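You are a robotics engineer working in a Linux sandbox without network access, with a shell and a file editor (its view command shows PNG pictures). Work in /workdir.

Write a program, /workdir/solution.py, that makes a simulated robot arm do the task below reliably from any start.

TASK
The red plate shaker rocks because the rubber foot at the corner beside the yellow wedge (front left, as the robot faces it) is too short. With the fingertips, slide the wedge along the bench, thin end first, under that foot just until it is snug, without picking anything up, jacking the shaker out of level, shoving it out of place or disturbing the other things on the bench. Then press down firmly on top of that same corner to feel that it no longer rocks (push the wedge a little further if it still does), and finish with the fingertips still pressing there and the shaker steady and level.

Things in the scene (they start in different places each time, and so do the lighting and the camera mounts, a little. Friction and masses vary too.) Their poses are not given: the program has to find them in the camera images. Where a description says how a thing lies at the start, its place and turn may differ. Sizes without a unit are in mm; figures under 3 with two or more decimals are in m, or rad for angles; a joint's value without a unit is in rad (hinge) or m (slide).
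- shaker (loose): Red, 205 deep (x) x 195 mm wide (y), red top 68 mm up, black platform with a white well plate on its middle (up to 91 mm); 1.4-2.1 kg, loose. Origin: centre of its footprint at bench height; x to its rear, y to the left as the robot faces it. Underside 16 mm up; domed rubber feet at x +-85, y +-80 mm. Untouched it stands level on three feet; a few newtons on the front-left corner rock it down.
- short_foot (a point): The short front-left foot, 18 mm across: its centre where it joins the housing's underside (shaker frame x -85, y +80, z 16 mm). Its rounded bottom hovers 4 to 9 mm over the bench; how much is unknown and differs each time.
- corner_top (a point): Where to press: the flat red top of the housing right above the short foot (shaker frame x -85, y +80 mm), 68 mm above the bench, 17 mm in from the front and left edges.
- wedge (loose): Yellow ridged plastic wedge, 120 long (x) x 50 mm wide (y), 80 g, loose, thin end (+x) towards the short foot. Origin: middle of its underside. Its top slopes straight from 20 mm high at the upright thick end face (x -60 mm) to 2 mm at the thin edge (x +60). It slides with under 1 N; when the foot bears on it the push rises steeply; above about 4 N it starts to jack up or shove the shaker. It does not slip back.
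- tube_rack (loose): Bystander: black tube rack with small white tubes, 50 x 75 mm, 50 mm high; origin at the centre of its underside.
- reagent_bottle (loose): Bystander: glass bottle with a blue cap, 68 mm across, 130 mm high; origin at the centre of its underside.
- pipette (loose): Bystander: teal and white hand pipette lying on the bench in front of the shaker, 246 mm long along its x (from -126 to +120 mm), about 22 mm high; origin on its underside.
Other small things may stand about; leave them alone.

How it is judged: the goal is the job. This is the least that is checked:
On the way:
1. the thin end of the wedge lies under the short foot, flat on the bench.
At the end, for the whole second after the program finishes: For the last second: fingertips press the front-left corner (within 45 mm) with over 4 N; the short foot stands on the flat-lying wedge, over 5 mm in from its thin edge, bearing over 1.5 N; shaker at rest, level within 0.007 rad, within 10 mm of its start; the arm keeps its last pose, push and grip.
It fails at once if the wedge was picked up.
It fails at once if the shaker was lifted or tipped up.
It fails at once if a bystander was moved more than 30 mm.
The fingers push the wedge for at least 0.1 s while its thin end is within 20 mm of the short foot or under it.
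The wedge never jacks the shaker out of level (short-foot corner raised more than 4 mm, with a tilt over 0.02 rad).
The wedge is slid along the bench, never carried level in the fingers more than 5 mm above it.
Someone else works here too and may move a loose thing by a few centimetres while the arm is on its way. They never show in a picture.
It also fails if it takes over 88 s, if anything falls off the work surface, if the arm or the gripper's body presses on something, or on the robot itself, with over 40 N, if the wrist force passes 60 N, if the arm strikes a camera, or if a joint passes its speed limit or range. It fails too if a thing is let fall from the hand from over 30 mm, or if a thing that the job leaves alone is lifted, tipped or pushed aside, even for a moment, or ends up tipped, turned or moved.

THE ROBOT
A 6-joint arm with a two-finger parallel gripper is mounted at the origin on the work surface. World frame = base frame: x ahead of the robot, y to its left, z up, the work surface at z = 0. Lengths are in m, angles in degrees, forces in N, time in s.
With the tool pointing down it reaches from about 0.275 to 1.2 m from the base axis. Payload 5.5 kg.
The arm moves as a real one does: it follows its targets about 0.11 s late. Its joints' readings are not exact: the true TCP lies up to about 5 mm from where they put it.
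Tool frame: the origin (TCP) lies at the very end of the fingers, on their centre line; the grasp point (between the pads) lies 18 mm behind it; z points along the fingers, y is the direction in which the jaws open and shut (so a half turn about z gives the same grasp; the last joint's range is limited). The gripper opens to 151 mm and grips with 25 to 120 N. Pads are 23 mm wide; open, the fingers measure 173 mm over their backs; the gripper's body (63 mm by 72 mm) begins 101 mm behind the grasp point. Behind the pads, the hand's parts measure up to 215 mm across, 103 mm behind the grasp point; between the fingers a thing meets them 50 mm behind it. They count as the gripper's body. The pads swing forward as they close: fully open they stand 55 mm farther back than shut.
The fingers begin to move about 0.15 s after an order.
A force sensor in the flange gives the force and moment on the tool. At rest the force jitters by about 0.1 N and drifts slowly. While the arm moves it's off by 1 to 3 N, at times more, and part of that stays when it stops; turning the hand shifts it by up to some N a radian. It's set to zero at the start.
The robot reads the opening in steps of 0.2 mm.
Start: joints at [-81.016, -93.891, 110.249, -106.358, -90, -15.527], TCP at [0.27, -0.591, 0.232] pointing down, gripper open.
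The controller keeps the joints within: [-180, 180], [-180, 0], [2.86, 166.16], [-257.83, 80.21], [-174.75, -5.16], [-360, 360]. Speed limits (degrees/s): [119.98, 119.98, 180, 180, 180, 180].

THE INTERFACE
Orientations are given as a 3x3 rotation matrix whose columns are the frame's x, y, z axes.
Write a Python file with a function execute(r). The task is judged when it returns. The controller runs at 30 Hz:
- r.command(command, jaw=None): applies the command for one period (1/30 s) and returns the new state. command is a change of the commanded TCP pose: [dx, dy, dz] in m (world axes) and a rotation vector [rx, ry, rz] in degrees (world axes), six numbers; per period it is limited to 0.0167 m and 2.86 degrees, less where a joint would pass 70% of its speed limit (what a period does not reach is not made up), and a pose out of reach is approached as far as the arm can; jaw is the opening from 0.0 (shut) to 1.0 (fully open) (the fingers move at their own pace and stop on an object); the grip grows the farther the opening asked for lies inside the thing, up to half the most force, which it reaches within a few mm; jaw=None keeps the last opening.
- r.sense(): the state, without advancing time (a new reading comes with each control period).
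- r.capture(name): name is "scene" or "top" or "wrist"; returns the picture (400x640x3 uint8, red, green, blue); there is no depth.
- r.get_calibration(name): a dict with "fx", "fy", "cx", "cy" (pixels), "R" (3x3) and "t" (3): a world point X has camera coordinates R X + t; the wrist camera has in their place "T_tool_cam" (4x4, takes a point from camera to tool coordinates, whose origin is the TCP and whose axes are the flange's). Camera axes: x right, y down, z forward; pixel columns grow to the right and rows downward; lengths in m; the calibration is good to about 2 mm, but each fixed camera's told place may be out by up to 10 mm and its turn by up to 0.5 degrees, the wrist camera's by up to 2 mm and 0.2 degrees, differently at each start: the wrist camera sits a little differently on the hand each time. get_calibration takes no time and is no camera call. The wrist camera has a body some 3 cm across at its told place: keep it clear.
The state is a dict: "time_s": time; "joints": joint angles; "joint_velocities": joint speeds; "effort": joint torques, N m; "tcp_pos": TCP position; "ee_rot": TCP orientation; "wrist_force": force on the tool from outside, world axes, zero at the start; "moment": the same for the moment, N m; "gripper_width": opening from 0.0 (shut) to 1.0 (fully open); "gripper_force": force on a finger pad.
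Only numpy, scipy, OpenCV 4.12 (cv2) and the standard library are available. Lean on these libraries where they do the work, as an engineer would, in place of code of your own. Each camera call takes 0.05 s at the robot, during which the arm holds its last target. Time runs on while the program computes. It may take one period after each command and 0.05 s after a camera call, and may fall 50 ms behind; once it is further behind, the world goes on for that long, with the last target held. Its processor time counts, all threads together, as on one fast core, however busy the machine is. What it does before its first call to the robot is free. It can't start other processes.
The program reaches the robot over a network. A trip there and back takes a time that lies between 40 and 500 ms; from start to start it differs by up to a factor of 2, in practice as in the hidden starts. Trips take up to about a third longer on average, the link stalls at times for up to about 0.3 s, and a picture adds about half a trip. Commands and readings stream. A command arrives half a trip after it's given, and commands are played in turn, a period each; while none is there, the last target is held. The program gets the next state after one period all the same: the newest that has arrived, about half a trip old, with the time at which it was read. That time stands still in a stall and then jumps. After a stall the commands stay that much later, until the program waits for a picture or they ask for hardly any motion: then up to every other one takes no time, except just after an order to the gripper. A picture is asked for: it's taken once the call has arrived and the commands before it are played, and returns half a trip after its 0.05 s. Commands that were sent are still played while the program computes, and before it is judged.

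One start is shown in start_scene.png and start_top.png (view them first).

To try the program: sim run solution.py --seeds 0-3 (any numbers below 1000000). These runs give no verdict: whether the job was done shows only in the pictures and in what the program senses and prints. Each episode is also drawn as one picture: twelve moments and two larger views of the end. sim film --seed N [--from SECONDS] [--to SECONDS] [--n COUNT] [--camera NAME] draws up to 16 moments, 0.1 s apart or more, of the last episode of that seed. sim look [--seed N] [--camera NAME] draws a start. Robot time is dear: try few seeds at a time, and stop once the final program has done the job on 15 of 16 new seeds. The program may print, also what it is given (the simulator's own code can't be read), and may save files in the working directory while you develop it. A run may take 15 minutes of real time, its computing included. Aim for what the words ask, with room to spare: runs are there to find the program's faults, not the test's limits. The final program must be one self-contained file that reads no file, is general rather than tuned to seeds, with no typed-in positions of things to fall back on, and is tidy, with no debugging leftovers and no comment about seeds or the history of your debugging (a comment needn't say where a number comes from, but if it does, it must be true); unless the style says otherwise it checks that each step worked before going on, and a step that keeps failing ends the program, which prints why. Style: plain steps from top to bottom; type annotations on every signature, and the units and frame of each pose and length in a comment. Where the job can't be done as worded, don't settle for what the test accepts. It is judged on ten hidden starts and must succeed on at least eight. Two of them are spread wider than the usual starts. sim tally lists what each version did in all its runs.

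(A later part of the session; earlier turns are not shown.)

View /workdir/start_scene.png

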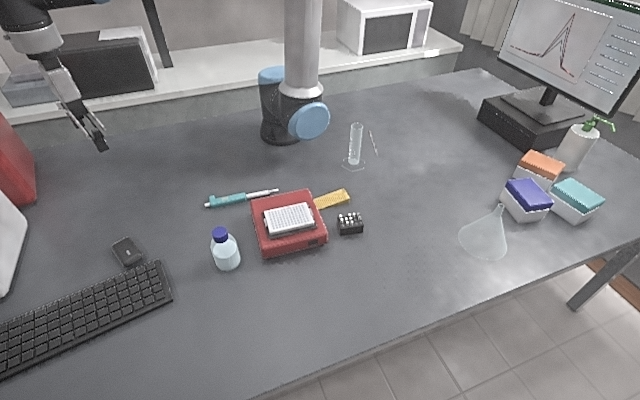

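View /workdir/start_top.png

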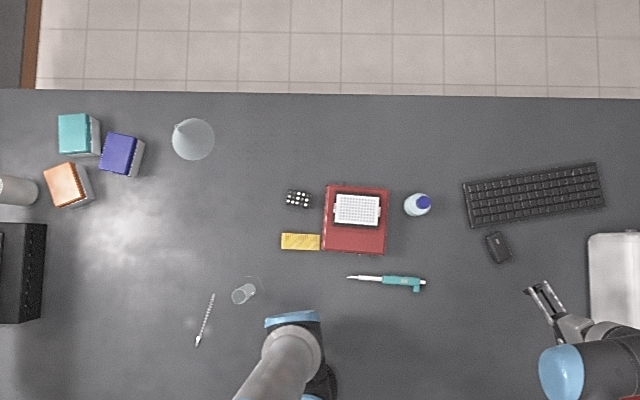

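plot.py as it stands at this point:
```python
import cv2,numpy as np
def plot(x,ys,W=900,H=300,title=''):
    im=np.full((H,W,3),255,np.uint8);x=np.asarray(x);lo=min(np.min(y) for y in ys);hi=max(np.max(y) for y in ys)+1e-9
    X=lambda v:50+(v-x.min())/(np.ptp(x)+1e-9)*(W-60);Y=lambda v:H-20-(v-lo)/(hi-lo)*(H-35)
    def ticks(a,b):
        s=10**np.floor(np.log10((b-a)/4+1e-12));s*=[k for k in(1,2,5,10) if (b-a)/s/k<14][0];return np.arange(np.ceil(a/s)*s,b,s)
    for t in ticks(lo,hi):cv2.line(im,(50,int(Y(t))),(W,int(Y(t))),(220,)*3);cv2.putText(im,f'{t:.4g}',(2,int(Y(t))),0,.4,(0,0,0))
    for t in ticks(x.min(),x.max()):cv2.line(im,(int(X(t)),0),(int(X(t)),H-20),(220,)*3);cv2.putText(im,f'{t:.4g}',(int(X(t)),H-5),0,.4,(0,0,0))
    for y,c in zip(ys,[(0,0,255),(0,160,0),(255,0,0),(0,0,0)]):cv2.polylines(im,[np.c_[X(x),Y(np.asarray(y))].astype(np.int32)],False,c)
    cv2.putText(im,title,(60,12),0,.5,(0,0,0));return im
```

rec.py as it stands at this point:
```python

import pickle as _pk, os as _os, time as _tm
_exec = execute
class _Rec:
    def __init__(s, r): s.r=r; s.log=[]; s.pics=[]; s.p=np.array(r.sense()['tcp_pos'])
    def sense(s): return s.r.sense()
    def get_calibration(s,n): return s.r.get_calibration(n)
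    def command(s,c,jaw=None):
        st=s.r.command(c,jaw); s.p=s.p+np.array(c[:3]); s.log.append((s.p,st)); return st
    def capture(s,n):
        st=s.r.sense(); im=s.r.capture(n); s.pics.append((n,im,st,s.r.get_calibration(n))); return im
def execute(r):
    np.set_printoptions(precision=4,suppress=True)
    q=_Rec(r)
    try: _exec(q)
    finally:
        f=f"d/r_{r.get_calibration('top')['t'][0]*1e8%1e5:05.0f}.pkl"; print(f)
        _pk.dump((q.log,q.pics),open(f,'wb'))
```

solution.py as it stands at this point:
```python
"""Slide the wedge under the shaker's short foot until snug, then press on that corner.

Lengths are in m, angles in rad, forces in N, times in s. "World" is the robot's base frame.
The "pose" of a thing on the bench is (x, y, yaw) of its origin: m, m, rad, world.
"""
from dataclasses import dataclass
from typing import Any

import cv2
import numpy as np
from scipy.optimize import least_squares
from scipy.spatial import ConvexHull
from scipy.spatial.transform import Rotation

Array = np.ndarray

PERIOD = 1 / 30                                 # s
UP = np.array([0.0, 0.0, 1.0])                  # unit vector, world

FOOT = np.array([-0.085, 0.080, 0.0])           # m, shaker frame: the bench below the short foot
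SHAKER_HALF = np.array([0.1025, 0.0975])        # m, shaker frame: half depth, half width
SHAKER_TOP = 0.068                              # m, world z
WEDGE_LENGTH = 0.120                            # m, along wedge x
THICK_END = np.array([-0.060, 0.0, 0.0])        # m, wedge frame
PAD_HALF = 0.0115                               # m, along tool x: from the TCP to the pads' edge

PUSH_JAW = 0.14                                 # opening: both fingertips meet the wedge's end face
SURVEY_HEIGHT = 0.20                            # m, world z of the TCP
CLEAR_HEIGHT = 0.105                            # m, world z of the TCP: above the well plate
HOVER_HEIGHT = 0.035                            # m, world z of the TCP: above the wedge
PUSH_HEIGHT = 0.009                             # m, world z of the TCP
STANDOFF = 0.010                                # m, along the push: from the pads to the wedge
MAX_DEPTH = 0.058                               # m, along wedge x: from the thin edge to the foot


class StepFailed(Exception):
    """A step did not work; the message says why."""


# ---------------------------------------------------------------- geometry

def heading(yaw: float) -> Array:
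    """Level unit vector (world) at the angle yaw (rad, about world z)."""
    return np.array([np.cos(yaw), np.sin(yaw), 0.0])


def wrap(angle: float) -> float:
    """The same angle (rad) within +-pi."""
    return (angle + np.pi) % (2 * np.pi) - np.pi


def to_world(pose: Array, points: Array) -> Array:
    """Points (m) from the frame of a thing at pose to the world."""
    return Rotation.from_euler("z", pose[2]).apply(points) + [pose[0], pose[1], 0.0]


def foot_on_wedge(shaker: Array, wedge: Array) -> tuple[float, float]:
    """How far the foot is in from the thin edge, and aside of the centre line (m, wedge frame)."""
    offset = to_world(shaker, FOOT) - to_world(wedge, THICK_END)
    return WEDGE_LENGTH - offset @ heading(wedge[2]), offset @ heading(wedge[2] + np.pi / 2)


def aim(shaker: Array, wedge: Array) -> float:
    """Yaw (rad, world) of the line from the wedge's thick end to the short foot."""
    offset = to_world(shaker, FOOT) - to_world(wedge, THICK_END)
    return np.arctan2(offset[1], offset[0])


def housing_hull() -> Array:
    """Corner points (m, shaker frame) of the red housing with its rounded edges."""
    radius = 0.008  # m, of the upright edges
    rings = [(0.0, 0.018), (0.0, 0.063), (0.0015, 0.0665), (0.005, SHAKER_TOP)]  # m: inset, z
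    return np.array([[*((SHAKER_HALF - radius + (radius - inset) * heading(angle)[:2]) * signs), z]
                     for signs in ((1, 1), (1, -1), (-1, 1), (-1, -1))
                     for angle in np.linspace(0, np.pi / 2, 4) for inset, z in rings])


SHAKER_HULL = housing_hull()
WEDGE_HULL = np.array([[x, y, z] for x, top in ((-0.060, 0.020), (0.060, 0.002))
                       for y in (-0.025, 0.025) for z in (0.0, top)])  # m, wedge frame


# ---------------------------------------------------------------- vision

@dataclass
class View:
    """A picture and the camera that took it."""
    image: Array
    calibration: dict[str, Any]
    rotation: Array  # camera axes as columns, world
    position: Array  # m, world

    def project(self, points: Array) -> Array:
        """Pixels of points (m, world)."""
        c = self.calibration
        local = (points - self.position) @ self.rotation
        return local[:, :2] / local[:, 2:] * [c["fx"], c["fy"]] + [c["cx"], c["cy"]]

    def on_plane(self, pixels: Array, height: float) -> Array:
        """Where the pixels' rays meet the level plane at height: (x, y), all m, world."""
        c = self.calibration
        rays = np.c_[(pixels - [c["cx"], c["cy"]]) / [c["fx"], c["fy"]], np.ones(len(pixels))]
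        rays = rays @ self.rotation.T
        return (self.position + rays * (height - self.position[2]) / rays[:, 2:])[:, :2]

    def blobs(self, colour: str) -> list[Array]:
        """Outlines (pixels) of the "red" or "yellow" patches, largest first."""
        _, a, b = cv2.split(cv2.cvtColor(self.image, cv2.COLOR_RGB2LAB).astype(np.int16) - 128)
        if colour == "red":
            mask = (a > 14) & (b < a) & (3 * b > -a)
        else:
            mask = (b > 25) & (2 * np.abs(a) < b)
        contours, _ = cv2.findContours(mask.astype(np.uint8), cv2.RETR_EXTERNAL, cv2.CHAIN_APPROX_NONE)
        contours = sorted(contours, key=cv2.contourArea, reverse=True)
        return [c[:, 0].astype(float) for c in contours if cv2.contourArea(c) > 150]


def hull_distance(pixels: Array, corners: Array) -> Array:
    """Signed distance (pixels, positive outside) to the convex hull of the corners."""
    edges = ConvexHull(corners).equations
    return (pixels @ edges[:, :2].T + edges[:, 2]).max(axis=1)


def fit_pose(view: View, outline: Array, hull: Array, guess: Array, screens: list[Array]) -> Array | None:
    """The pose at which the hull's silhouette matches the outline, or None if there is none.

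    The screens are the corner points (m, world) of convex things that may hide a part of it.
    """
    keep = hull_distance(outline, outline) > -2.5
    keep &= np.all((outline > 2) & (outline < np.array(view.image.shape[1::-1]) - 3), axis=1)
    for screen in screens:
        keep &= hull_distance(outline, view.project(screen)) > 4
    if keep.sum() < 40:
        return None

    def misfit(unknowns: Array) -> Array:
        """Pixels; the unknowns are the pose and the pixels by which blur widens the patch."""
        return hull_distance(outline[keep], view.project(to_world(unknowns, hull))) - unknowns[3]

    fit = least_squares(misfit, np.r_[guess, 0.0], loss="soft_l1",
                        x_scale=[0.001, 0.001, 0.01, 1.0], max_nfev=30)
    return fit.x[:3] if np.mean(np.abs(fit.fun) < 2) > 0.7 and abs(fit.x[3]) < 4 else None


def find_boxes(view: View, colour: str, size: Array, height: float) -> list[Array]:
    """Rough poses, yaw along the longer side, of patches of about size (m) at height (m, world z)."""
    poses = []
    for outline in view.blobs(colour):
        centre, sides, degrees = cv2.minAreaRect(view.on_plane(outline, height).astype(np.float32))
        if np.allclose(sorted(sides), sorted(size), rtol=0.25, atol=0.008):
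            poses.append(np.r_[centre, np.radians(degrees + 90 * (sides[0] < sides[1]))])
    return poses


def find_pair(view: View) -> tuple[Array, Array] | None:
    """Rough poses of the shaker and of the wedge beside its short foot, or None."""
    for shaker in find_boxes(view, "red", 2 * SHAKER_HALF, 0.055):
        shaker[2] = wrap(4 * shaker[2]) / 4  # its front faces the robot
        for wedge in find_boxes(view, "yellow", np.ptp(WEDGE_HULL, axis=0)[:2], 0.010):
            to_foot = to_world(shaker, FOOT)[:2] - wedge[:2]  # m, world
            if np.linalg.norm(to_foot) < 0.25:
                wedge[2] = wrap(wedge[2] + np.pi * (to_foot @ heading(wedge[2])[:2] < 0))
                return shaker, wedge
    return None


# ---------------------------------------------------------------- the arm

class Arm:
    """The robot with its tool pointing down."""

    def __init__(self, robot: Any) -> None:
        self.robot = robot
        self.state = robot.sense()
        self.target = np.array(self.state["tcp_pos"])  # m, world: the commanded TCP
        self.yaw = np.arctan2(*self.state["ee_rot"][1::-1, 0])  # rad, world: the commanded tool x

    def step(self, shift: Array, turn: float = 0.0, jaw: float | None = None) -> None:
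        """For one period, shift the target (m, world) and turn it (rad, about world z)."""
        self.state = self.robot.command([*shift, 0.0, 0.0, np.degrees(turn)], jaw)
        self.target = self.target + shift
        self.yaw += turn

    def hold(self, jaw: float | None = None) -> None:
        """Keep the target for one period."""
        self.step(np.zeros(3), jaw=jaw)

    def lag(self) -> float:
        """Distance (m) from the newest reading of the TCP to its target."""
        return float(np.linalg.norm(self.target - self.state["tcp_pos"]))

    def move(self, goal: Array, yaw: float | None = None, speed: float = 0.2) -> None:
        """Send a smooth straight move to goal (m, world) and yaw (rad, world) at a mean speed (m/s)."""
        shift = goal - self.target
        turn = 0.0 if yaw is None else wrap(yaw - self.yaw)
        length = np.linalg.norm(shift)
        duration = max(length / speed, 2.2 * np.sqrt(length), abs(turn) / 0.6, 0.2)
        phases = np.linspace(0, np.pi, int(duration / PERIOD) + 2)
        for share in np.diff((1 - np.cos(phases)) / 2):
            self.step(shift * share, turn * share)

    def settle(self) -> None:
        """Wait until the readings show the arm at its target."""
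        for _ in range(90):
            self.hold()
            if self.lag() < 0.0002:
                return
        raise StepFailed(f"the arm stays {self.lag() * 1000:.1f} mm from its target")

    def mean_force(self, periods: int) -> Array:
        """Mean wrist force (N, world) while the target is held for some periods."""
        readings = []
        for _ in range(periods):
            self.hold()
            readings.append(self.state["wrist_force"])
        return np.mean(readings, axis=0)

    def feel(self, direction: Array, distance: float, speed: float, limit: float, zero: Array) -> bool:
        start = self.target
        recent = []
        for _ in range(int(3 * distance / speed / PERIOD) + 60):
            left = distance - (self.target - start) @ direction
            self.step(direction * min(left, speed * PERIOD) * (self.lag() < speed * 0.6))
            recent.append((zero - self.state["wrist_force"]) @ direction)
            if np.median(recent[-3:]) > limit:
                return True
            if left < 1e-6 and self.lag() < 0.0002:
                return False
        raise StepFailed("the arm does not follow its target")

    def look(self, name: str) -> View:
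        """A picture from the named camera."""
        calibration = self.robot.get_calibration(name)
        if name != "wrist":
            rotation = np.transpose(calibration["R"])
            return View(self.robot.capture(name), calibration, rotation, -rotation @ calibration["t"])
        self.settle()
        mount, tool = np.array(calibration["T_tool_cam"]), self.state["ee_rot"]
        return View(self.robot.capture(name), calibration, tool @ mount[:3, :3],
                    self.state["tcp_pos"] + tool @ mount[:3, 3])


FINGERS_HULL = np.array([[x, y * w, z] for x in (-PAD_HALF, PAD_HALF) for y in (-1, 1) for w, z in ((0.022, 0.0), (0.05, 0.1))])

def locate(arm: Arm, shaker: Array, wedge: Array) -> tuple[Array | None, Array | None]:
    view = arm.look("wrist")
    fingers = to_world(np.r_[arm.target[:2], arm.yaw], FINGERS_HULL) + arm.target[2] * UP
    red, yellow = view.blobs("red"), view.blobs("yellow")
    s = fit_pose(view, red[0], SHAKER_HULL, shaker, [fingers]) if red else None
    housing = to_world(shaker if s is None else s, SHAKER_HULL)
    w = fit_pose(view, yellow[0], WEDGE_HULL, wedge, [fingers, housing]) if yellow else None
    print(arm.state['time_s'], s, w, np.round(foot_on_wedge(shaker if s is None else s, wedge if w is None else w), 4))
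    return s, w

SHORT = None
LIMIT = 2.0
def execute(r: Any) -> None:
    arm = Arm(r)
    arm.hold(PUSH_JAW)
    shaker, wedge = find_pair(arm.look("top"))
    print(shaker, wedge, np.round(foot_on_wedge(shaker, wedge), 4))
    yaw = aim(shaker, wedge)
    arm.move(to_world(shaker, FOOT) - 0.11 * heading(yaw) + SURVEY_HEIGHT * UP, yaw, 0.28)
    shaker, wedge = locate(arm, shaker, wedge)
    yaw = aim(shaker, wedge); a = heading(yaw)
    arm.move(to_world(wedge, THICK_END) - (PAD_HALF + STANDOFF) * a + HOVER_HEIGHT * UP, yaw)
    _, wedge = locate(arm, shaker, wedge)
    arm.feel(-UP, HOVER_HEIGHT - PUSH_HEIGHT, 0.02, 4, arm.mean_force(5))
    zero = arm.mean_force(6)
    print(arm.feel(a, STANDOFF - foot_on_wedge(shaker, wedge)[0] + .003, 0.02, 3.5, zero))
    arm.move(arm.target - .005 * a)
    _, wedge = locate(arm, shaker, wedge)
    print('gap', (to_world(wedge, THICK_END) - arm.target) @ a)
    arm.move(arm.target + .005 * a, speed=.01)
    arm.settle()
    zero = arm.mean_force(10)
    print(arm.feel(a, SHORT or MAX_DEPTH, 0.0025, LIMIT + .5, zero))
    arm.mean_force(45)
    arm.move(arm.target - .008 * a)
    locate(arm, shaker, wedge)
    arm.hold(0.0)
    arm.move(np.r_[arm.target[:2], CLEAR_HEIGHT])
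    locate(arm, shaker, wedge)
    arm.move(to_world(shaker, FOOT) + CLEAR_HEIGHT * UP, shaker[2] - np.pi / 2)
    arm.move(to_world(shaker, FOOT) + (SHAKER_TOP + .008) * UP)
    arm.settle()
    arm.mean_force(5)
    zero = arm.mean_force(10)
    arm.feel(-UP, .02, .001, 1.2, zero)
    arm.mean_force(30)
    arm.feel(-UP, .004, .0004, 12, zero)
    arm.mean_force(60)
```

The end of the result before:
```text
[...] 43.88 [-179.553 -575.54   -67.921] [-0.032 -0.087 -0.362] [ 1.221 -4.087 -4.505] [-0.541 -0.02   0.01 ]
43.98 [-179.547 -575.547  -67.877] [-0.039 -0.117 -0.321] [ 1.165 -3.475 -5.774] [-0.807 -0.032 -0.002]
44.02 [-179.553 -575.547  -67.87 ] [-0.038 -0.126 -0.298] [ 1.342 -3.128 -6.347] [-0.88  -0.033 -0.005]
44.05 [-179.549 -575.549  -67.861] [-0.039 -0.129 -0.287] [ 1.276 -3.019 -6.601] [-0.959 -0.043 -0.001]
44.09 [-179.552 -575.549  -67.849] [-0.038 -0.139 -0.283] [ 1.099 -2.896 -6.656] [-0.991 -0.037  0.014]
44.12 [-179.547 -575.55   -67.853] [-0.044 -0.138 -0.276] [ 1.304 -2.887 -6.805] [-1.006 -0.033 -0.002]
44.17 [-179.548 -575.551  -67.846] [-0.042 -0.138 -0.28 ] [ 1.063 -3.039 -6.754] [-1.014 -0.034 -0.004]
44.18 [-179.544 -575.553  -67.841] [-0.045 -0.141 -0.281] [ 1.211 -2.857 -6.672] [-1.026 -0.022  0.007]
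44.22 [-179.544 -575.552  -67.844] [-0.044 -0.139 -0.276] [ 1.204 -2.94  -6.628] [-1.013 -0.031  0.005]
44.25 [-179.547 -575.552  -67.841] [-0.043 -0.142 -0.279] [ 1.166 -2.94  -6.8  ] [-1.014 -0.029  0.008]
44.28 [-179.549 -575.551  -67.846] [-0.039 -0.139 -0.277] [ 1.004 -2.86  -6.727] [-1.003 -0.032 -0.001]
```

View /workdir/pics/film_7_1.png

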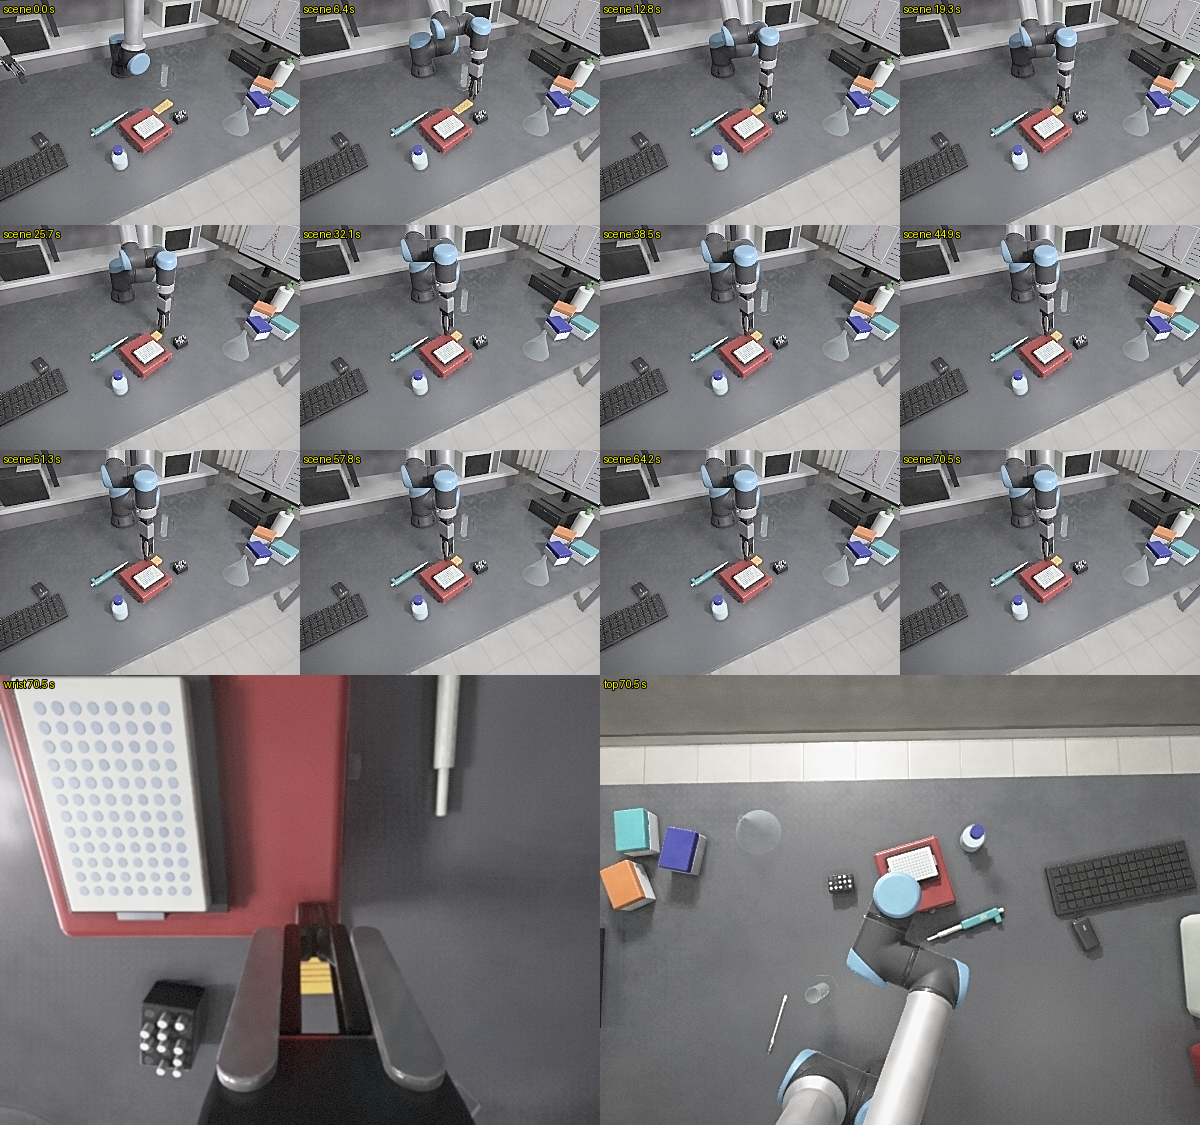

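```bash
cd /workdir; python3 - <<'E'
s=open('solution.py').read()
s=s[:s.index('SHORT = None')].replace('speed * 0.6','speed * 0.6 + .0008').replace('self.lag() < 0.0002:\n                return False','self.lag() < 0.0005:\n                return False')+'''
def execute(r):
    arm = Arm(r)
    arm.hold(PUSH_JAW)
    shaker, wedge = find_pair(arm.look("top"))
    yaw = aim(shaker, wedge)
    arm.move(to_world(shaker, FOOT) - 0.11 * heading(yaw) + SURVEY_HEIGHT * UP, yaw, 0.28)
    shaker, wedge = locate(arm, shaker, wedge)
    yaw = aim(shaker, wedge); a = heading(yaw); foot=to_world(shaker, FOOT); side=heading(yaw+np.pi/2)
    def press(name):
        arm.settle();arm.mean_force(3);z=arm.mean_force(8);T=[]
        for i in range(300):
            arm.step(-UP*.0015/30);T.append((arm.state['tcp_pos'][2],(arm.state['wrist_force']-z)[2]))
            if T[-1][1]>7:break
        for i in range(18):
            arm.hold();T.append((arm.state['tcp_pos'][2],(arm.state['wrist_force']-z)[2]))
        T=np.array(T);print(name,[(f,round(float(T[np.where(T[:,1]<f)[0][-1],0]*1e3),2)) for f in (.6,1,2,3,4,6,8,10)],T[-1])
        return T[np.where(T[:,1]<.6)[0][-1],0]
    arm.move(to_world(wedge, THICK_END) - (PAD_HALF + STANDOFF) * a + HOVER_HEIGHT * UP, yaw)
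    arm.move(np.r_[arm.target[:2],.005]);press('bench');arm.move(np.r_[arm.target[:2],PUSH_HEIGHT])
    arm.move(foot-(.12+PAD_HALF-.005)*a+PUSH_HEIGHT*UP,speed=.04);arm.settle()
    for i in range(30):arm.step(a*.003/30)
    m0=arm.state['moment']@side;z0=.072
    for k,lim in enumerate((.3,1.2,2.5,4)):
        for i in range(500):
            arm.step(a*(.003 if k==0 else .002)/30)
            if (arm.state['moment']@side-m0)/.35>lim or (k and i>70):break
        arm.mean_force(18);p=arm.target
        print('depth',(p-foot)@a+.12+PAD_HALF,'push',(arm.state['moment']@side-m0)/.35,arm.state['time_s'])
        arm.move(p-.005*a);arm.move(np.r_[arm.target[:2],.085]);arm.move(foot+.085*UP);arm.move(foot+(z0+.0015)*UP);arm.look('wrist');z0=press('corner')
        arm.move(foot+.085*UP);arm.move(np.r_[(p-.005*a)[:2],.085]);locate(arm,shaker,np.r_[(p+a*.0715)[:2],yaw])
        if k<3:arm.move(p-.005*a);arm.move(p-.0003*a);arm.settle()
'''
open('t.py','w').write(s+open('rec.py').read())
E
sim run t.py --seeds 1-2 | tee out; python3 - <<'E'
import pickle,re,numpy as np,cv2
from plot import *
o=[]
for f in re.findall('d/r_.*pkl',open('out').read())+['d/r_20395.pkl']:
    L,P=pickle.load(open(f,'rb'));t=np.array([l[1]['time_s'] for l in L]);p=np.array([l[1]['tcp_pos'] for l in L]);M=np.array([l[1]['moment']@l[1]['ee_rot'] for l in L]);F=np.array([l[1]['wrist_force']@l[1]['ee_rot'] for l in L])
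    k=abs(p[:,2]-.009)<.0005;a=L[np.where(k)[0][-1]][1]['ee_rot'][:,0]
    o.append(np.hstack([plot(t[k],[-F[k,0],-M[k,1]/.35]),plot(p[k]@a*1e3,[-M[k,1]/.35])]))
cv2.imwrite('m.png',np.vstack(o))
E
```

View /workdir/m.png

```text
seed 1: ran (63.61 s, 0.13 s of it while the program computed)
  peaks (forces smoothed over 0.04 s; joint_speed as a share of its limit): {'wrist_N': 39.5, 'joint_speed': 0.44}
  printed:
    3.5833 [ 0.6301 -0.0953  0.2666] [ 0.49    0.0844 -1.2846] [-0.0703  0.0002]
    bench [(0.6, 0.15), (1, 0.15), (2, 0.12), (3, 0.12), (4, 0.08), (6, 0.06), (8, 0.04), (10, 0.04)] [-0.0001 35.5728]
    depth 0.016599999999999813 push 1.1671238962833723 18.3167
    corner [(0.6, 67.56), (1, 67.5), (2, 67.46), (3, 67.4), (4, 67.34), (6, 67.27), (8, 67.21), (10, 67.15)] [ 0.0668 18.7823]
    28.8833 [ 0.6289 -0.0932  0.2706] [ 0.5152  0.0002 -1.278 ] [ 0.0196 -0.0014]
    depth 0.017700000000000094 push 1.9369324188510275 32.1167
    corner [(0.6, 67.62), (1, 67.62), (2, 67.55), (3, 67.48), (4, 67.46), (6, 67.36), (8, 67.3), (10, 67.24)] [ 0.067  18.0922]
    39.5667 [ 0.6289 -0.0932  0.2714] [ 0.5157 -0.0009 -1.2758] [ 0.0208 -0.0016]
    depth 0.019333333333333775 push 3.2202957580658573 43.0583
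    corner [(0.6, 67.76), (1, 67.72), (2, 67.72), (3, 67.65), (4, 67.59), (6, 67.51), (8, 67.49), (10, 67.4)] [ 0.0671 19.5752]
    50.5083 [ 0.6289 -0.0932  0.2697] [ 0.5161 -0.0024 -1.2775] [ 0.0225 -0.0014]
    depth 0.02103333333333413 push 3.989249330011744 54.125
    corner [(0.6, 67.92), (1, 67.88), (2, 67.83), (3, 67.8), (4, 67.76), (6, 67.69), (8, 67.62), (10, 67.55)] [ 0.0673 18.2327]
    61.4917 [ 0.6289 -0.0932  0.2702] [ 0.5166 -0.0039 -1.2785] [ 0.024  -0.0014]
    d/r_83001.pkl
seed 2: ran (65.64 s, 0.23 s of it while the program computed)
  peaks (forces smoothed over 0.04 s; joint_speed as a share of its limit): {'wrist_N': 21.42, 'joint_speed': 0.4}
  printed:
    3.5667 [ 0.6679 -0.1621 -0.2491] [ 0.6353  0.0253 -1.9148] [-0.0338  0.0016]
    bench [(0.6, 0.24), (1, 0.24), (2, 0.24), (3, 0.21), (4, 0.21), (6, 0.16), (8, 0.14), (10, 0.1)] [-0.    18.926]
    depth 0.02809999999999584 push 1.0499181032518898 20.975
    corner [(0.6, 67.55), (1, 67.55), (2, 67.5), (3, 67.39), (4, 67.34), (6, 67.26), (8, 67.14), (10, 67.04)] [ 0.0669 14.324 ]
    31.4833 [ 0.6683 -0.1615 -0.2439] [ 0.6146 -0.034  -1.9066] [0.0292 0.0007]
    depth 0.029266666666662295 push 1.9540789163278511 34.7
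    corner [(0.6, 67.62), (1, 67.6), (2, 67.53), (3, 67.46), (4, 67.41), (6, 67.3), (8, 67.23), (10, 67.13)] [ 0.0669 15.0053]
    42.025 [ 0.6682 -0.1616 -0.2446] [ 0.6144 -0.0344 -1.9064] [0.0296 0.0007]
    depth 0.03109999999999522 push 2.6461322630399393 45.6667
    corner [(0.6, 67.82), (1, 67.75), (2, 67.71), (3, 67.63), (4, 67.6), (6, 67.51), (8, 67.42), (10, 67.36)] [ 0.0671 15.5947]
    52.9 [ 0.6682 -0.1618 -0.2445] [ 0.6138 -0.0362 -1.9061] [0.0313 0.0008]
    depth 0.03273333333332813 push 4.734088684028334 56.2667
    corner [(0.6, 67.9), (1, 67.86), (2, 67.81), (3, 67.76), (4, 67.74), (6, 67.64), (8, 67.54), (10, 67.51)] [ 0.0673 15.0289]
    63.5167 [ 0.6682 -0.1618 -0.2448] [ 0.6132 -0.0377 -1.9079] [0.0329 0.0009]
    d/r_64494.pkl
seed 1 drawn, picture: /workdir/pics/film_9_1.png
seed 2 drawn, picture: /workdir/pics/film_9_2.png
2 run
```

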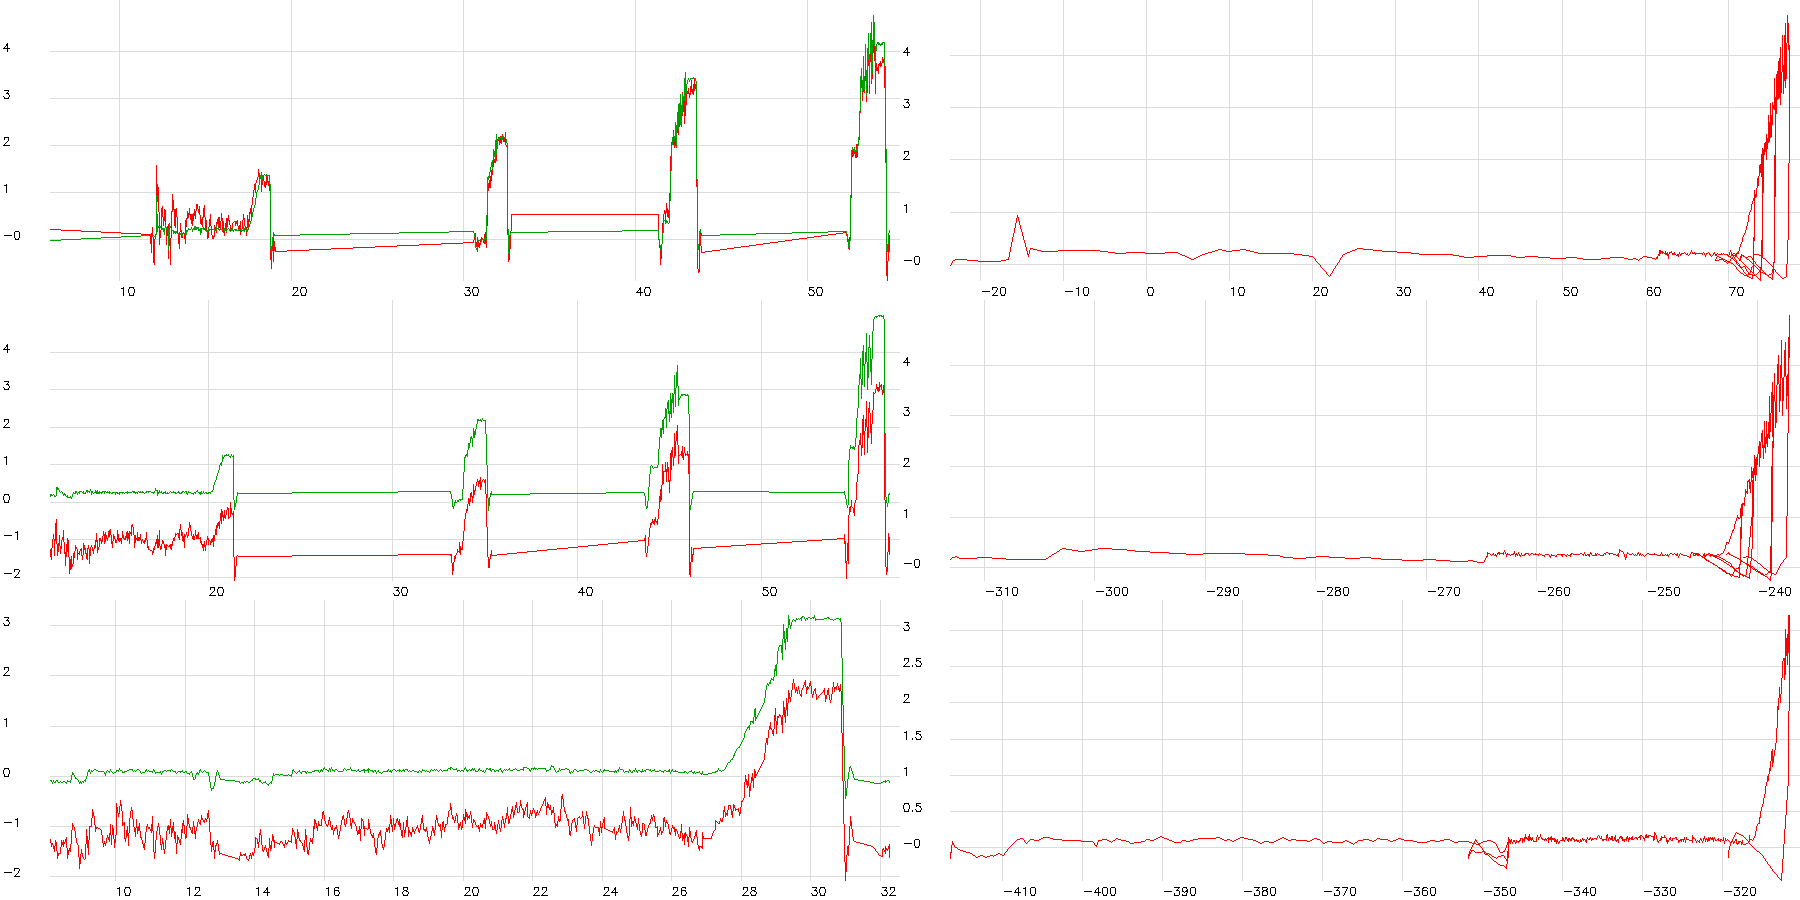

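```bash
cd /workdir; python3 - <<'E'
s=open('solution.py').read()
a=s.index('PERIOD =');b=s.index('class StepFailed')
s=s[:a]+'''PERIOD = 1 / 30                           # s
DEADLINE = 85.0                           # s
UP = np.array([0.0, 0.0, 1.0])            # unit vector, world

FOOT = np.array([-0.085, 0.080, 0.0])     # m, shaker frame: the bench below the short foot
SHAKER_HALF = np.array([0.1025, 0.0975])  # m, shaker frame: half depth, half width
SHAKER_TOP = 0.068                        # m, world z
WEDGE_SIZE = np.array([0.120, 0.050])     # m, wedge frame: length, width
WEDGE_TOP = 0.020                         # m, world z
THICK_END = np.array([-0.060, 0.0, 0.0])  # m, wedge frame
PAD_HALF = 0.0115                         # m, along tool x: from the TCP to the pads' edge
SENSOR_LEVER = 0.35                       # m, along tool z: from the force sensor to the fingertips

SURVEY_HEIGHT = 0.200                     # m, world z of the TCP: above the bystanders
SURVEY_BACK = 0.105                       # m, along the push: from the TCP to the foot
CLEAR_HEIGHT = 0.105                      # m, world z of the TCP: above the well plate
HOVER_HEIGHT = 0.032                      # m, world z of the TCP: above the wedge
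PUSH_HEIGHT = 0.009                       # m, world z of the TCP
STANDOFF = 0.013                          # m, along the push: from the pads to the wedge
MOVED = 0.006                             # m, world: a thing seen this far off has been moved

ENTRY_DEPTH = 0.003                       # m, along wedge x, thin edge to foot: it cannot bear yet
MIN_DEPTH, MAX_DEPTH = 0.007, 0.062       # m, the same: the foot bears somewhere between these
MAX_ASIDE = 0.020                         # m, along wedge y: from the centre line to the foot

PUSH_JAW = 0.14                           # opening at which both fingertips meet the end face
BEARING_PUSH = 1.2                        # N: more than the free wedge takes to slide
SNUG_PUSHES = (2.2, 2.9, 3.4)             # N: at first, and each time the shaker still rocks
TOUCH, FIRM, PRESS = 1.2, 7.5, 10.0       # N on the corner: first contact, least press, aim
MAX_GIVE = 0.00065                        # m, world z: the most a steady corner sinks, TOUCH to FIRM
STIFFNESS = 18000.0                       # N/m, world z: upper estimate, arm pressing on the corner


'''+s[b:]
s=s.replace('WEDGE_LENGTH - offset','WEDGE_SIZE[0] - offset').replace('np.ptp(WEDGE_HULL, axis=0)[:2]','WEDGE_SIZE').replace('atol=0.008','atol=0.015')
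s=s.replace('2 * SHAKER_HALF, 0.055)','2 * SHAKER_HALF, 0.75 * SHAKER_TOP)').replace('WEDGE_SIZE, 0.010)','WEDGE_SIZE, WEDGE_TOP / 2)')
s=s.replace('THICK_END)\n    return','THICK_END)  # m, world\n    return')
s=s.replace('''SHAKER_HULL = housing_hull()
''','''SHAKER_HULL = housing_hull()  # m, shaker frame
''').replace('((-0.060, 0.020), (0.060','((-0.060, WEDGE_TOP), (0.060').replace('''top)])  # m, wedge frame
''','''top)])  # m, wedge frame
FINGER_HULL = np.array([[x, y, z] for x in (-PAD_HALF, PAD_HALF)
                        for y, z in ((0.010, 0.0), (0.022, 0.0), (0.010, 0.1), (0.060, 0.1))
                        ])  # m from the TCP, x as the tool's, z up: one finger at PUSH_JAW
''')
s=s.replace('''    return fit.x[:3] if np.mean(np.abs(fit.fun) < 2) > 0.7 and abs(fit.x[3]) < 4 else None
''','''    matches = np.mean(np.abs(fit.fun) < 2) > 0.7 and abs(fit.x[3]) < 4
    determined = np.linalg.svd(fit.jac * scale, compute_uv=False)[-1] > 0.5
    return fit.x[:3] if matches and determined else None


def locate(view: View, colour: str, hull: Array, guess: Array, screens: list[Array]) -> Array | None:
    """The pose of the thing of this colour and hull (m, its frame) near the guessed pose, or None."""
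    expected = view.project(to_world(guess, hull))
    for outline in view.blobs(colour):
        if hull_distance(outline, expected).min() < 50:
            pose = fit_pose(view, outline, hull, guess, screens)
            if pose is not None and abs(wrap(pose[2] - guess[2])) < np.pi / 4:
                return pose
    return None
''').replace('''    fit = least_squares(misfit, np.r_[guess, 0.0], loss="soft_l1",
                        x_scale=[0.001, 0.001, 0.01, 1.0], max_nfev=30)
''','''    scale = np.array([0.001, 0.001, 0.02, 1.0])  # m, m, rad, pixels
    fit = least_squares(misfit, np.r_[guess, 0.0], loss="soft_l1", x_scale=scale, max_nfev=40,
                        bounds=([-np.inf] * 3 + [-5], [np.inf] * 3 + [5]))
''')
a=s.index('    def settle');b=s.index('    def look');c=s.index('FINGERS_HULL')
s=s[:a]+'''    def settle(self) -> None:
        """Wait until the readings show the unloaded arm at its target."""
        for _ in range(90):
            self.hold()
            if self.lag() < 0.0003:
                return
        raise StepFailed(f"the arm stays {self.lag() * 1000:.1f} mm from its target")

    def push_force(self) -> float:
        """The fingertips' push (N, along tool x), read from the moment, the less noisy signal."""
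        return self.state["moment"] @ heading(self.yaw + np.pi / 2) / SENSOR_LEVER

    def press_force(self) -> float:
        """The fingertips' downward press (N, world z)."""
        return self.state["wrist_force"][2]

    def average(self, gauge: Callable[[], float], wait: float) -> float:
        """The gauge's mean (N) over a few periods, after holding still for wait (s)."""
        readings = []
        for _ in range(int(wait / PERIOD) + 8):
            self.hold()
            readings.append(gauge())
        return float(np.mean(readings[-8:]))

    def feel(self, direction: Array, distance: float, speed: float,
             gauge: Callable[[], float], limit: float) -> bool:
        """Go up to distance (m) along direction (world) at speed (m/s); did the gauge pass limit (N)?"""
        start = self.target  # m, world
        max_lead = 0.6 * speed + 0.001  # m, target ahead of the reading: bounds the overshoot
        readings = [gauge()] * 2
        while True:
            readings.append(gauge())
            if np.median(readings[-3:]) > limit:
                return True
            left = distance - (self.target - start) @ direction  # m, along direction
            if left < 1e-6 and self.lag() < 0.0006:
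                return False
            self.step(direction * (min(left, speed * PERIOD) if self.lag() < max_lead else 0.0))

'''+s[b:c]+'''# ---------------------------------------------------------------- the steps

def find_things(arm: Arm) -> tuple[Array, Array]:
    """Rough poses of the shaker and the wedge from a fixed camera."""
    for name in ("top", "top", "scene", "scene"):
        pair = find_pair(arm.look(name))
        if pair is not None:
            return pair
    raise StepFailed("the fixed cameras show no red shaker with a yellow wedge beside it")


def survey(arm: Arm, shaker: Array, wedge: Array) -> tuple[Array, Array]:
    """Look down on the shaker and the wedge, expected at these poses; their exact poses."""
    yaw = aim(shaker, wedge)
    arm.hold(PUSH_JAW)
    for back in SURVEY_BACK + np.array([0.0, -0.04, 0.04]):  # m, along the push
        arm.move(to_world(shaker, FOOT) - back * heading(yaw) + SURVEY_HEIGHT * UP, yaw)
        view = arm.look("wrist")
        seen_shaker = locate(view, "red", SHAKER_HULL, shaker, arm.fingers())
        if seen_shaker is None:
            continue
        screens = arm.fingers() + [to_world(seen_shaker, SHAKER_HULL)]
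        seen_wedge = locate(view, "yellow", WEDGE_HULL, wedge, screens)
        if seen_wedge is not None:
            return seen_shaker, seen_wedge
    raise StepFailed("the wrist camera cannot make out the shaker and the wedge")


def has_moved(before: Array, now: Array) -> bool:
    """Do two poses of a thing differ by more than the cameras' error?"""
    return np.linalg.norm(now[:2] - before[:2]) > MOVED or abs(wrap(now[2] - before[2])) > 0.08


def get_behind_wedge(arm: Arm, shaker: Array, wedge: Array) -> tuple[Array, Array]:
    """Lower the fingertips behind the thick end, facing the foot; the poses as they then are."""
    for _ in range(4):
        # From low down the wrist camera misses the shaker, so the scene camera watches that.
        before = locate(arm.look("scene"), "red", SHAKER_HULL, shaker, [])
        yaw = aim(shaker, wedge)
        behind = to_world(wedge, THICK_END) - (PAD_HALF + STANDOFF) * heading(yaw)  # m, world
        arm.move(behind + HOVER_HEIGHT * UP, yaw)
        now = locate(arm.look("scene"), "red", SHAKER_HULL, shaker, [])
        shaker_moved = before is not None and now is not None and has_moved(before, now)
        screens = arm.fingers() + [to_world(shaker, SHAKER_HULL)]
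        seen = locate(arm.look("wrist"), "yellow", WEDGE_HULL, wedge, screens)
        if not shaker_moved and seen is not None and not has_moved(wedge, seen):
            behind += to_world(seen, THICK_END) - to_world(wedge, THICK_END)
            arm.move(behind + PUSH_HEIGHT * UP, speed=0.04)
            arm.settle()
            return shaker, seen
        print("Something is not where it was: looking again.")
        shaker, wedge = survey(arm, shaker, wedge)
    raise StepFailed("the shaker or the wedge is never where it was last seen")


def leave_wedge(arm: Arm) -> Array:
    """Back off from the pushed wedge and rise above it; the pose it is expected to have."""
    ahead = heading(arm.yaw)
    wedge = np.r_[(arm.target + (PAD_HALF + WEDGE_SIZE[0] / 2) * ahead)[:2], arm.yaw]
    arm.move(arm.target - STANDOFF * ahead, speed=0.04)
    arm.move(np.r_[arm.target[:2], HOVER_HEIGHT])
    return wedge


def slide_to_foot(arm: Arm, shaker: Array, wedge: Array) -> tuple[Array, Array]:
    """Slide the thin edge up to the foot; the new poses. Two fingertips turn the wedge into line."""
    tries = 0
    while foot_on_wedge(shaker, wedge)[0] < -MIN_DEPTH:
        tries += 1
        if tries > 3:
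            raise StepFailed("the wedge does not slide up to the short foot")
        shaker, wedge = get_behind_wedge(arm, shaker, wedge)
        zero = arm.average(arm.push_force, 0.1)
        travel = STANDOFF + ENTRY_DEPTH - foot_on_wedge(shaker, wedge)[0]  # m, along the push
        arm.feel(heading(arm.yaw), max(travel, 0.0), 0.014, arm.push_force, zero + BEARING_PUSH)
        shaker, wedge = survey(arm, shaker, leave_wedge(arm))
    return shaker, wedge


def push_until_snug(arm: Arm, shaker: Array, wedge: Array, snug_push: float) -> tuple[Array, Array]:
    """Creep the wedge under the foot until it takes snug_push (N); the new poses."""
    shaker, wedge = get_behind_wedge(arm, shaker, wedge)
    ahead = heading(arm.yaw)
    end = arm.target + (STANDOFF + MAX_DEPTH - foot_on_wedge(shaker, wedge)[0]) * ahead  # m, world
    zero = arm.average(arm.push_force, 0.1)
    arm.move(arm.target + 0.6 * STANDOFF * ahead, speed=0.01)
    for speed, push in ((0.003, BEARING_PUSH), (0.001, snug_push)):  # m/s, N
        if not arm.feel(ahead, (end - arm.target) @ ahead, speed, arm.push_force, zero + push):
            leave_wedge(arm)
            raise StepFailed("the wedge went all the way in and the foot never bore on it")
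        reached = arm.average(arm.push_force, 0.4) - zero
    shaker, wedge = survey(arm, shaker, leave_wedge(arm))
    depth, aside = foot_on_wedge(shaker, wedge)  # m, wedge frame
    print(f"Pushed with {reached:.1f} N: the foot is {depth * 1000:.0f} mm in from the thin edge, "
          f"{abs(aside) * 1000:.0f} mm off the centre line.")
    if depth < MIN_DEPTH or abs(aside) > MAX_ASIDE:
        raise StepFailed("the wedge resists but is not under the short foot")
    return shaker, wedge


def corner_give(states: list[dict[str, Any]], zero: float) -> float:
    """How far (m, world z) the fingertips sank while the press, less zero (N), rose from TOUCH to FIRM."""
    heights = []  # m, world z
    for state in reversed(states):
        force = state["wrist_force"][2] - zero
        if force < TOUCH:
            break
        if force < FIRM:
            heights.append(state["tcp_pos"][2])
    return float(np.ptp(heights)) if heights else 0.0


def press_corner(arm: Arm, shaker: Array) -> bool:
    """Press on the corner of the shaker at this pose. Steady: keep pressing, True. Rocks: let go."""
    foot = to_world(shaker, FOOT)  # m, world
    margin = 0.007  # m, world z: covers the error in the TCP's height
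    arm.hold(0.0)
    arm.move(foot + CLEAR_HEIGHT * UP, shaker[2] - np.pi / 2)
    arm.move(foot + (SHAKER_TOP + margin) * UP, speed=0.05)
    arm.settle()
    zero = arm.average(arm.press_force, 0.2)
    first = len(arm.history)
    if not arm.feel(-UP, 2.5 * margin, 0.0012, arm.press_force, zero + 2 * TOUCH):
        raise StepFailed("the fingertips did not meet the top of the shaker")
    for _ in range(8):
        force = arm.average(arm.press_force, 1.0) - zero
        give = corner_give(arm.history[first:], zero)  # m, world z
        if give > MAX_GIVE:
            print(f"The corner still rocks: it gave {give * 1000:.2f} mm under {force:.1f} N.")
            arm.move(arm.target + margin * UP, speed=0.008)
            arm.move(foot + CLEAR_HEIGHT * UP)
            return False
        if FIRM < force < 2 * FIRM:
            print(f"The corner is steady: it gave {give * 1000:.2f} mm; pressing with {force:.1f} N.")
            return True
        arm.move(arm.target - (PRESS - force) / STIFFNESS * UP)
    raise StepFailed("the press on the corner does not settle")


def execute(r: Any) -> None:
    """Do the job, or print why it could not be done."""
    arm = Arm(r)
    try:
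        shaker, wedge = find_things(arm)
        shaker, wedge = survey(arm, shaker, wedge)
        shaker, wedge = slide_to_foot(arm, shaker, wedge)
        for snug_push in SNUG_PUSHES:
            shaker, wedge = push_until_snug(arm, shaker, wedge, snug_push)
            if press_corner(arm, shaker):
                return
            shaker, wedge = survey(arm, shaker, wedge)
        raise StepFailed("the shaker still rocks, and a harder push would jack it up")
    except StepFailed as failure:
        print(f"Stopped: {failure}.")
'''
s=s.replace('from typing import Any','from typing import Any, Callable').replace('speed: float = 0.2)','speed: float = 0.25)')
s=s.replace('''        self.state = robot.sense()
''','''        self.state = robot.sense()
        self.history = [self.state]
''').replace('''        self.yaw += turn
''','''        self.yaw += turn
        self.history.append(self.state)
        if self.state["time_s"] > DEADLINE:
            raise StepFailed("time is up")
''').replace('''    def look(self''','''    def fingers(self) -> list[Array]:
        """Corner points (m, world) of each finger."""
        return [to_world(np.r_[self.target[:2], self.yaw], FINGER_HULL * [1, side, 1]) + self.target[2] * UP
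                for side in (-1, 1)]

    def look(self''')
open('solution.py','w').write(s)
E
cat > t2.py <<'E'
from solution import *
import pickle,time
np.set_printoptions(precision=4,suppress=True)
rng=np.random.default_rng(0)
d=pickle.load(open('d/p0.pkl','rb'))
for n in('top','scene'):
    c,im=d[n];v=View(im,c,c['R'].T,-c['R'].T@c['t']);p=find_pair(v);print(n,p,locate(v,'red',SHAKER_HULL,np.array([.68,-.07,-.2]),[]))
for f in('d/r_20395.pkl','d/r_83001.pkl'):
  L,P=pickle.load(open(f,'rb'))
  for n,im,s,c in P[:6]:
    if n=='top':sh,w=find_pair(View(im,c,c['R'].T,-c['R'].T@c['t']));continue
    T=c['T_tool_cam'];R=s['ee_rot'];v=View(im,c,R@T[:3,:3],s['tcp_pos']+R@T[:3,3])
    class Q:sense=lambda _:s
    fg=Arm(Q()).fingers()
    for col,H,g,sc in(('red',SHAKER_HULL,sh,fg),('yellow',WEDGE_HULL,w,fg+[to_world(sh,SHAKER_HULL)])):
        p=locate(v,col,H,g,sc)
        if p is None:print(s['tcp_pos'][2].round(3),col,None);continue
        g[:]=p;t=time.time();o=[locate(v,col,H,p+rng.uniform(-1,1,3)*[.05,.05,.3],sc) for _ in range(40)]
        print(s['tcp_pos'][2].round(3),col,p,'none',sum(x is None for x in o),'wrong',sum(x is not None and np.linalg.norm((x-p)*[1,1,.1])>.002 for x in o),round((time.time()-t)/40,3))
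E
python3 t2.py
```

```text
top (array([ 0.6649, -0.0884, -0.2944]), array([ 0.6534,  0.1216, -1.8604])) [ 0.6653 -0.0886 -0.2957]
scene (array([ 0.6479, -0.0877, -0.3   ]), array([ 0.6353,  0.1263, -1.7404])) [ 0.6431 -0.0868 -0.2918]
0.2 red [ 0.6612 -0.0946 -0.2918] none 0 wrong 0 0.015
0.2 yellow [ 0.6489  0.1148 -1.8454] none 4 wrong 0 0.015
0.035 red None
0.035 yellow [ 0.6474  0.1153 -1.8458] none 1 wrong 0 0.021
0.009 red None
0.009 yellow [ 0.621   0.0599 -1.9297] none 6 wrong 0 0.021
0.009 red None
0.009 yellow [ 0.6086  0.0276 -1.9346] none 9 wrong 0 0.016
0.105 red [ 0.6608 -0.0949 -0.2897] none 0 wrong 0 0.017
0.105 yellow [ 0.6101  0.0275 -1.9226] none 13 wrong 2 0.015
0.2 red [ 0.6301 -0.0953  0.2666] none 1 wrong 0 0.017
0.2 yellow [ 0.49    0.0845 -1.2852] none 7 wrong 0 0.013
0.074 red [ 0.6283 -0.0935  0.2679] none 0 wrong 0 0.018
0.074 yellow None
0.085 red [ 0.6289 -0.0932  0.2706] none 2 wrong 0 0.017
0.085 yellow [ 0.504   0.0368 -1.2799] none 18 wrong 13 0.014
0.069 red [ 0.6283 -0.0937  0.2691] none 0 wrong 0 0.018
0.069 yellow None
0.085 red [ 0.6289 -0.0932  0.2714] none 1 wrong 0 0.016
0.085 yellow [ 0.504   0.0368 -1.2776] none 13 wrong 15 0.014
```

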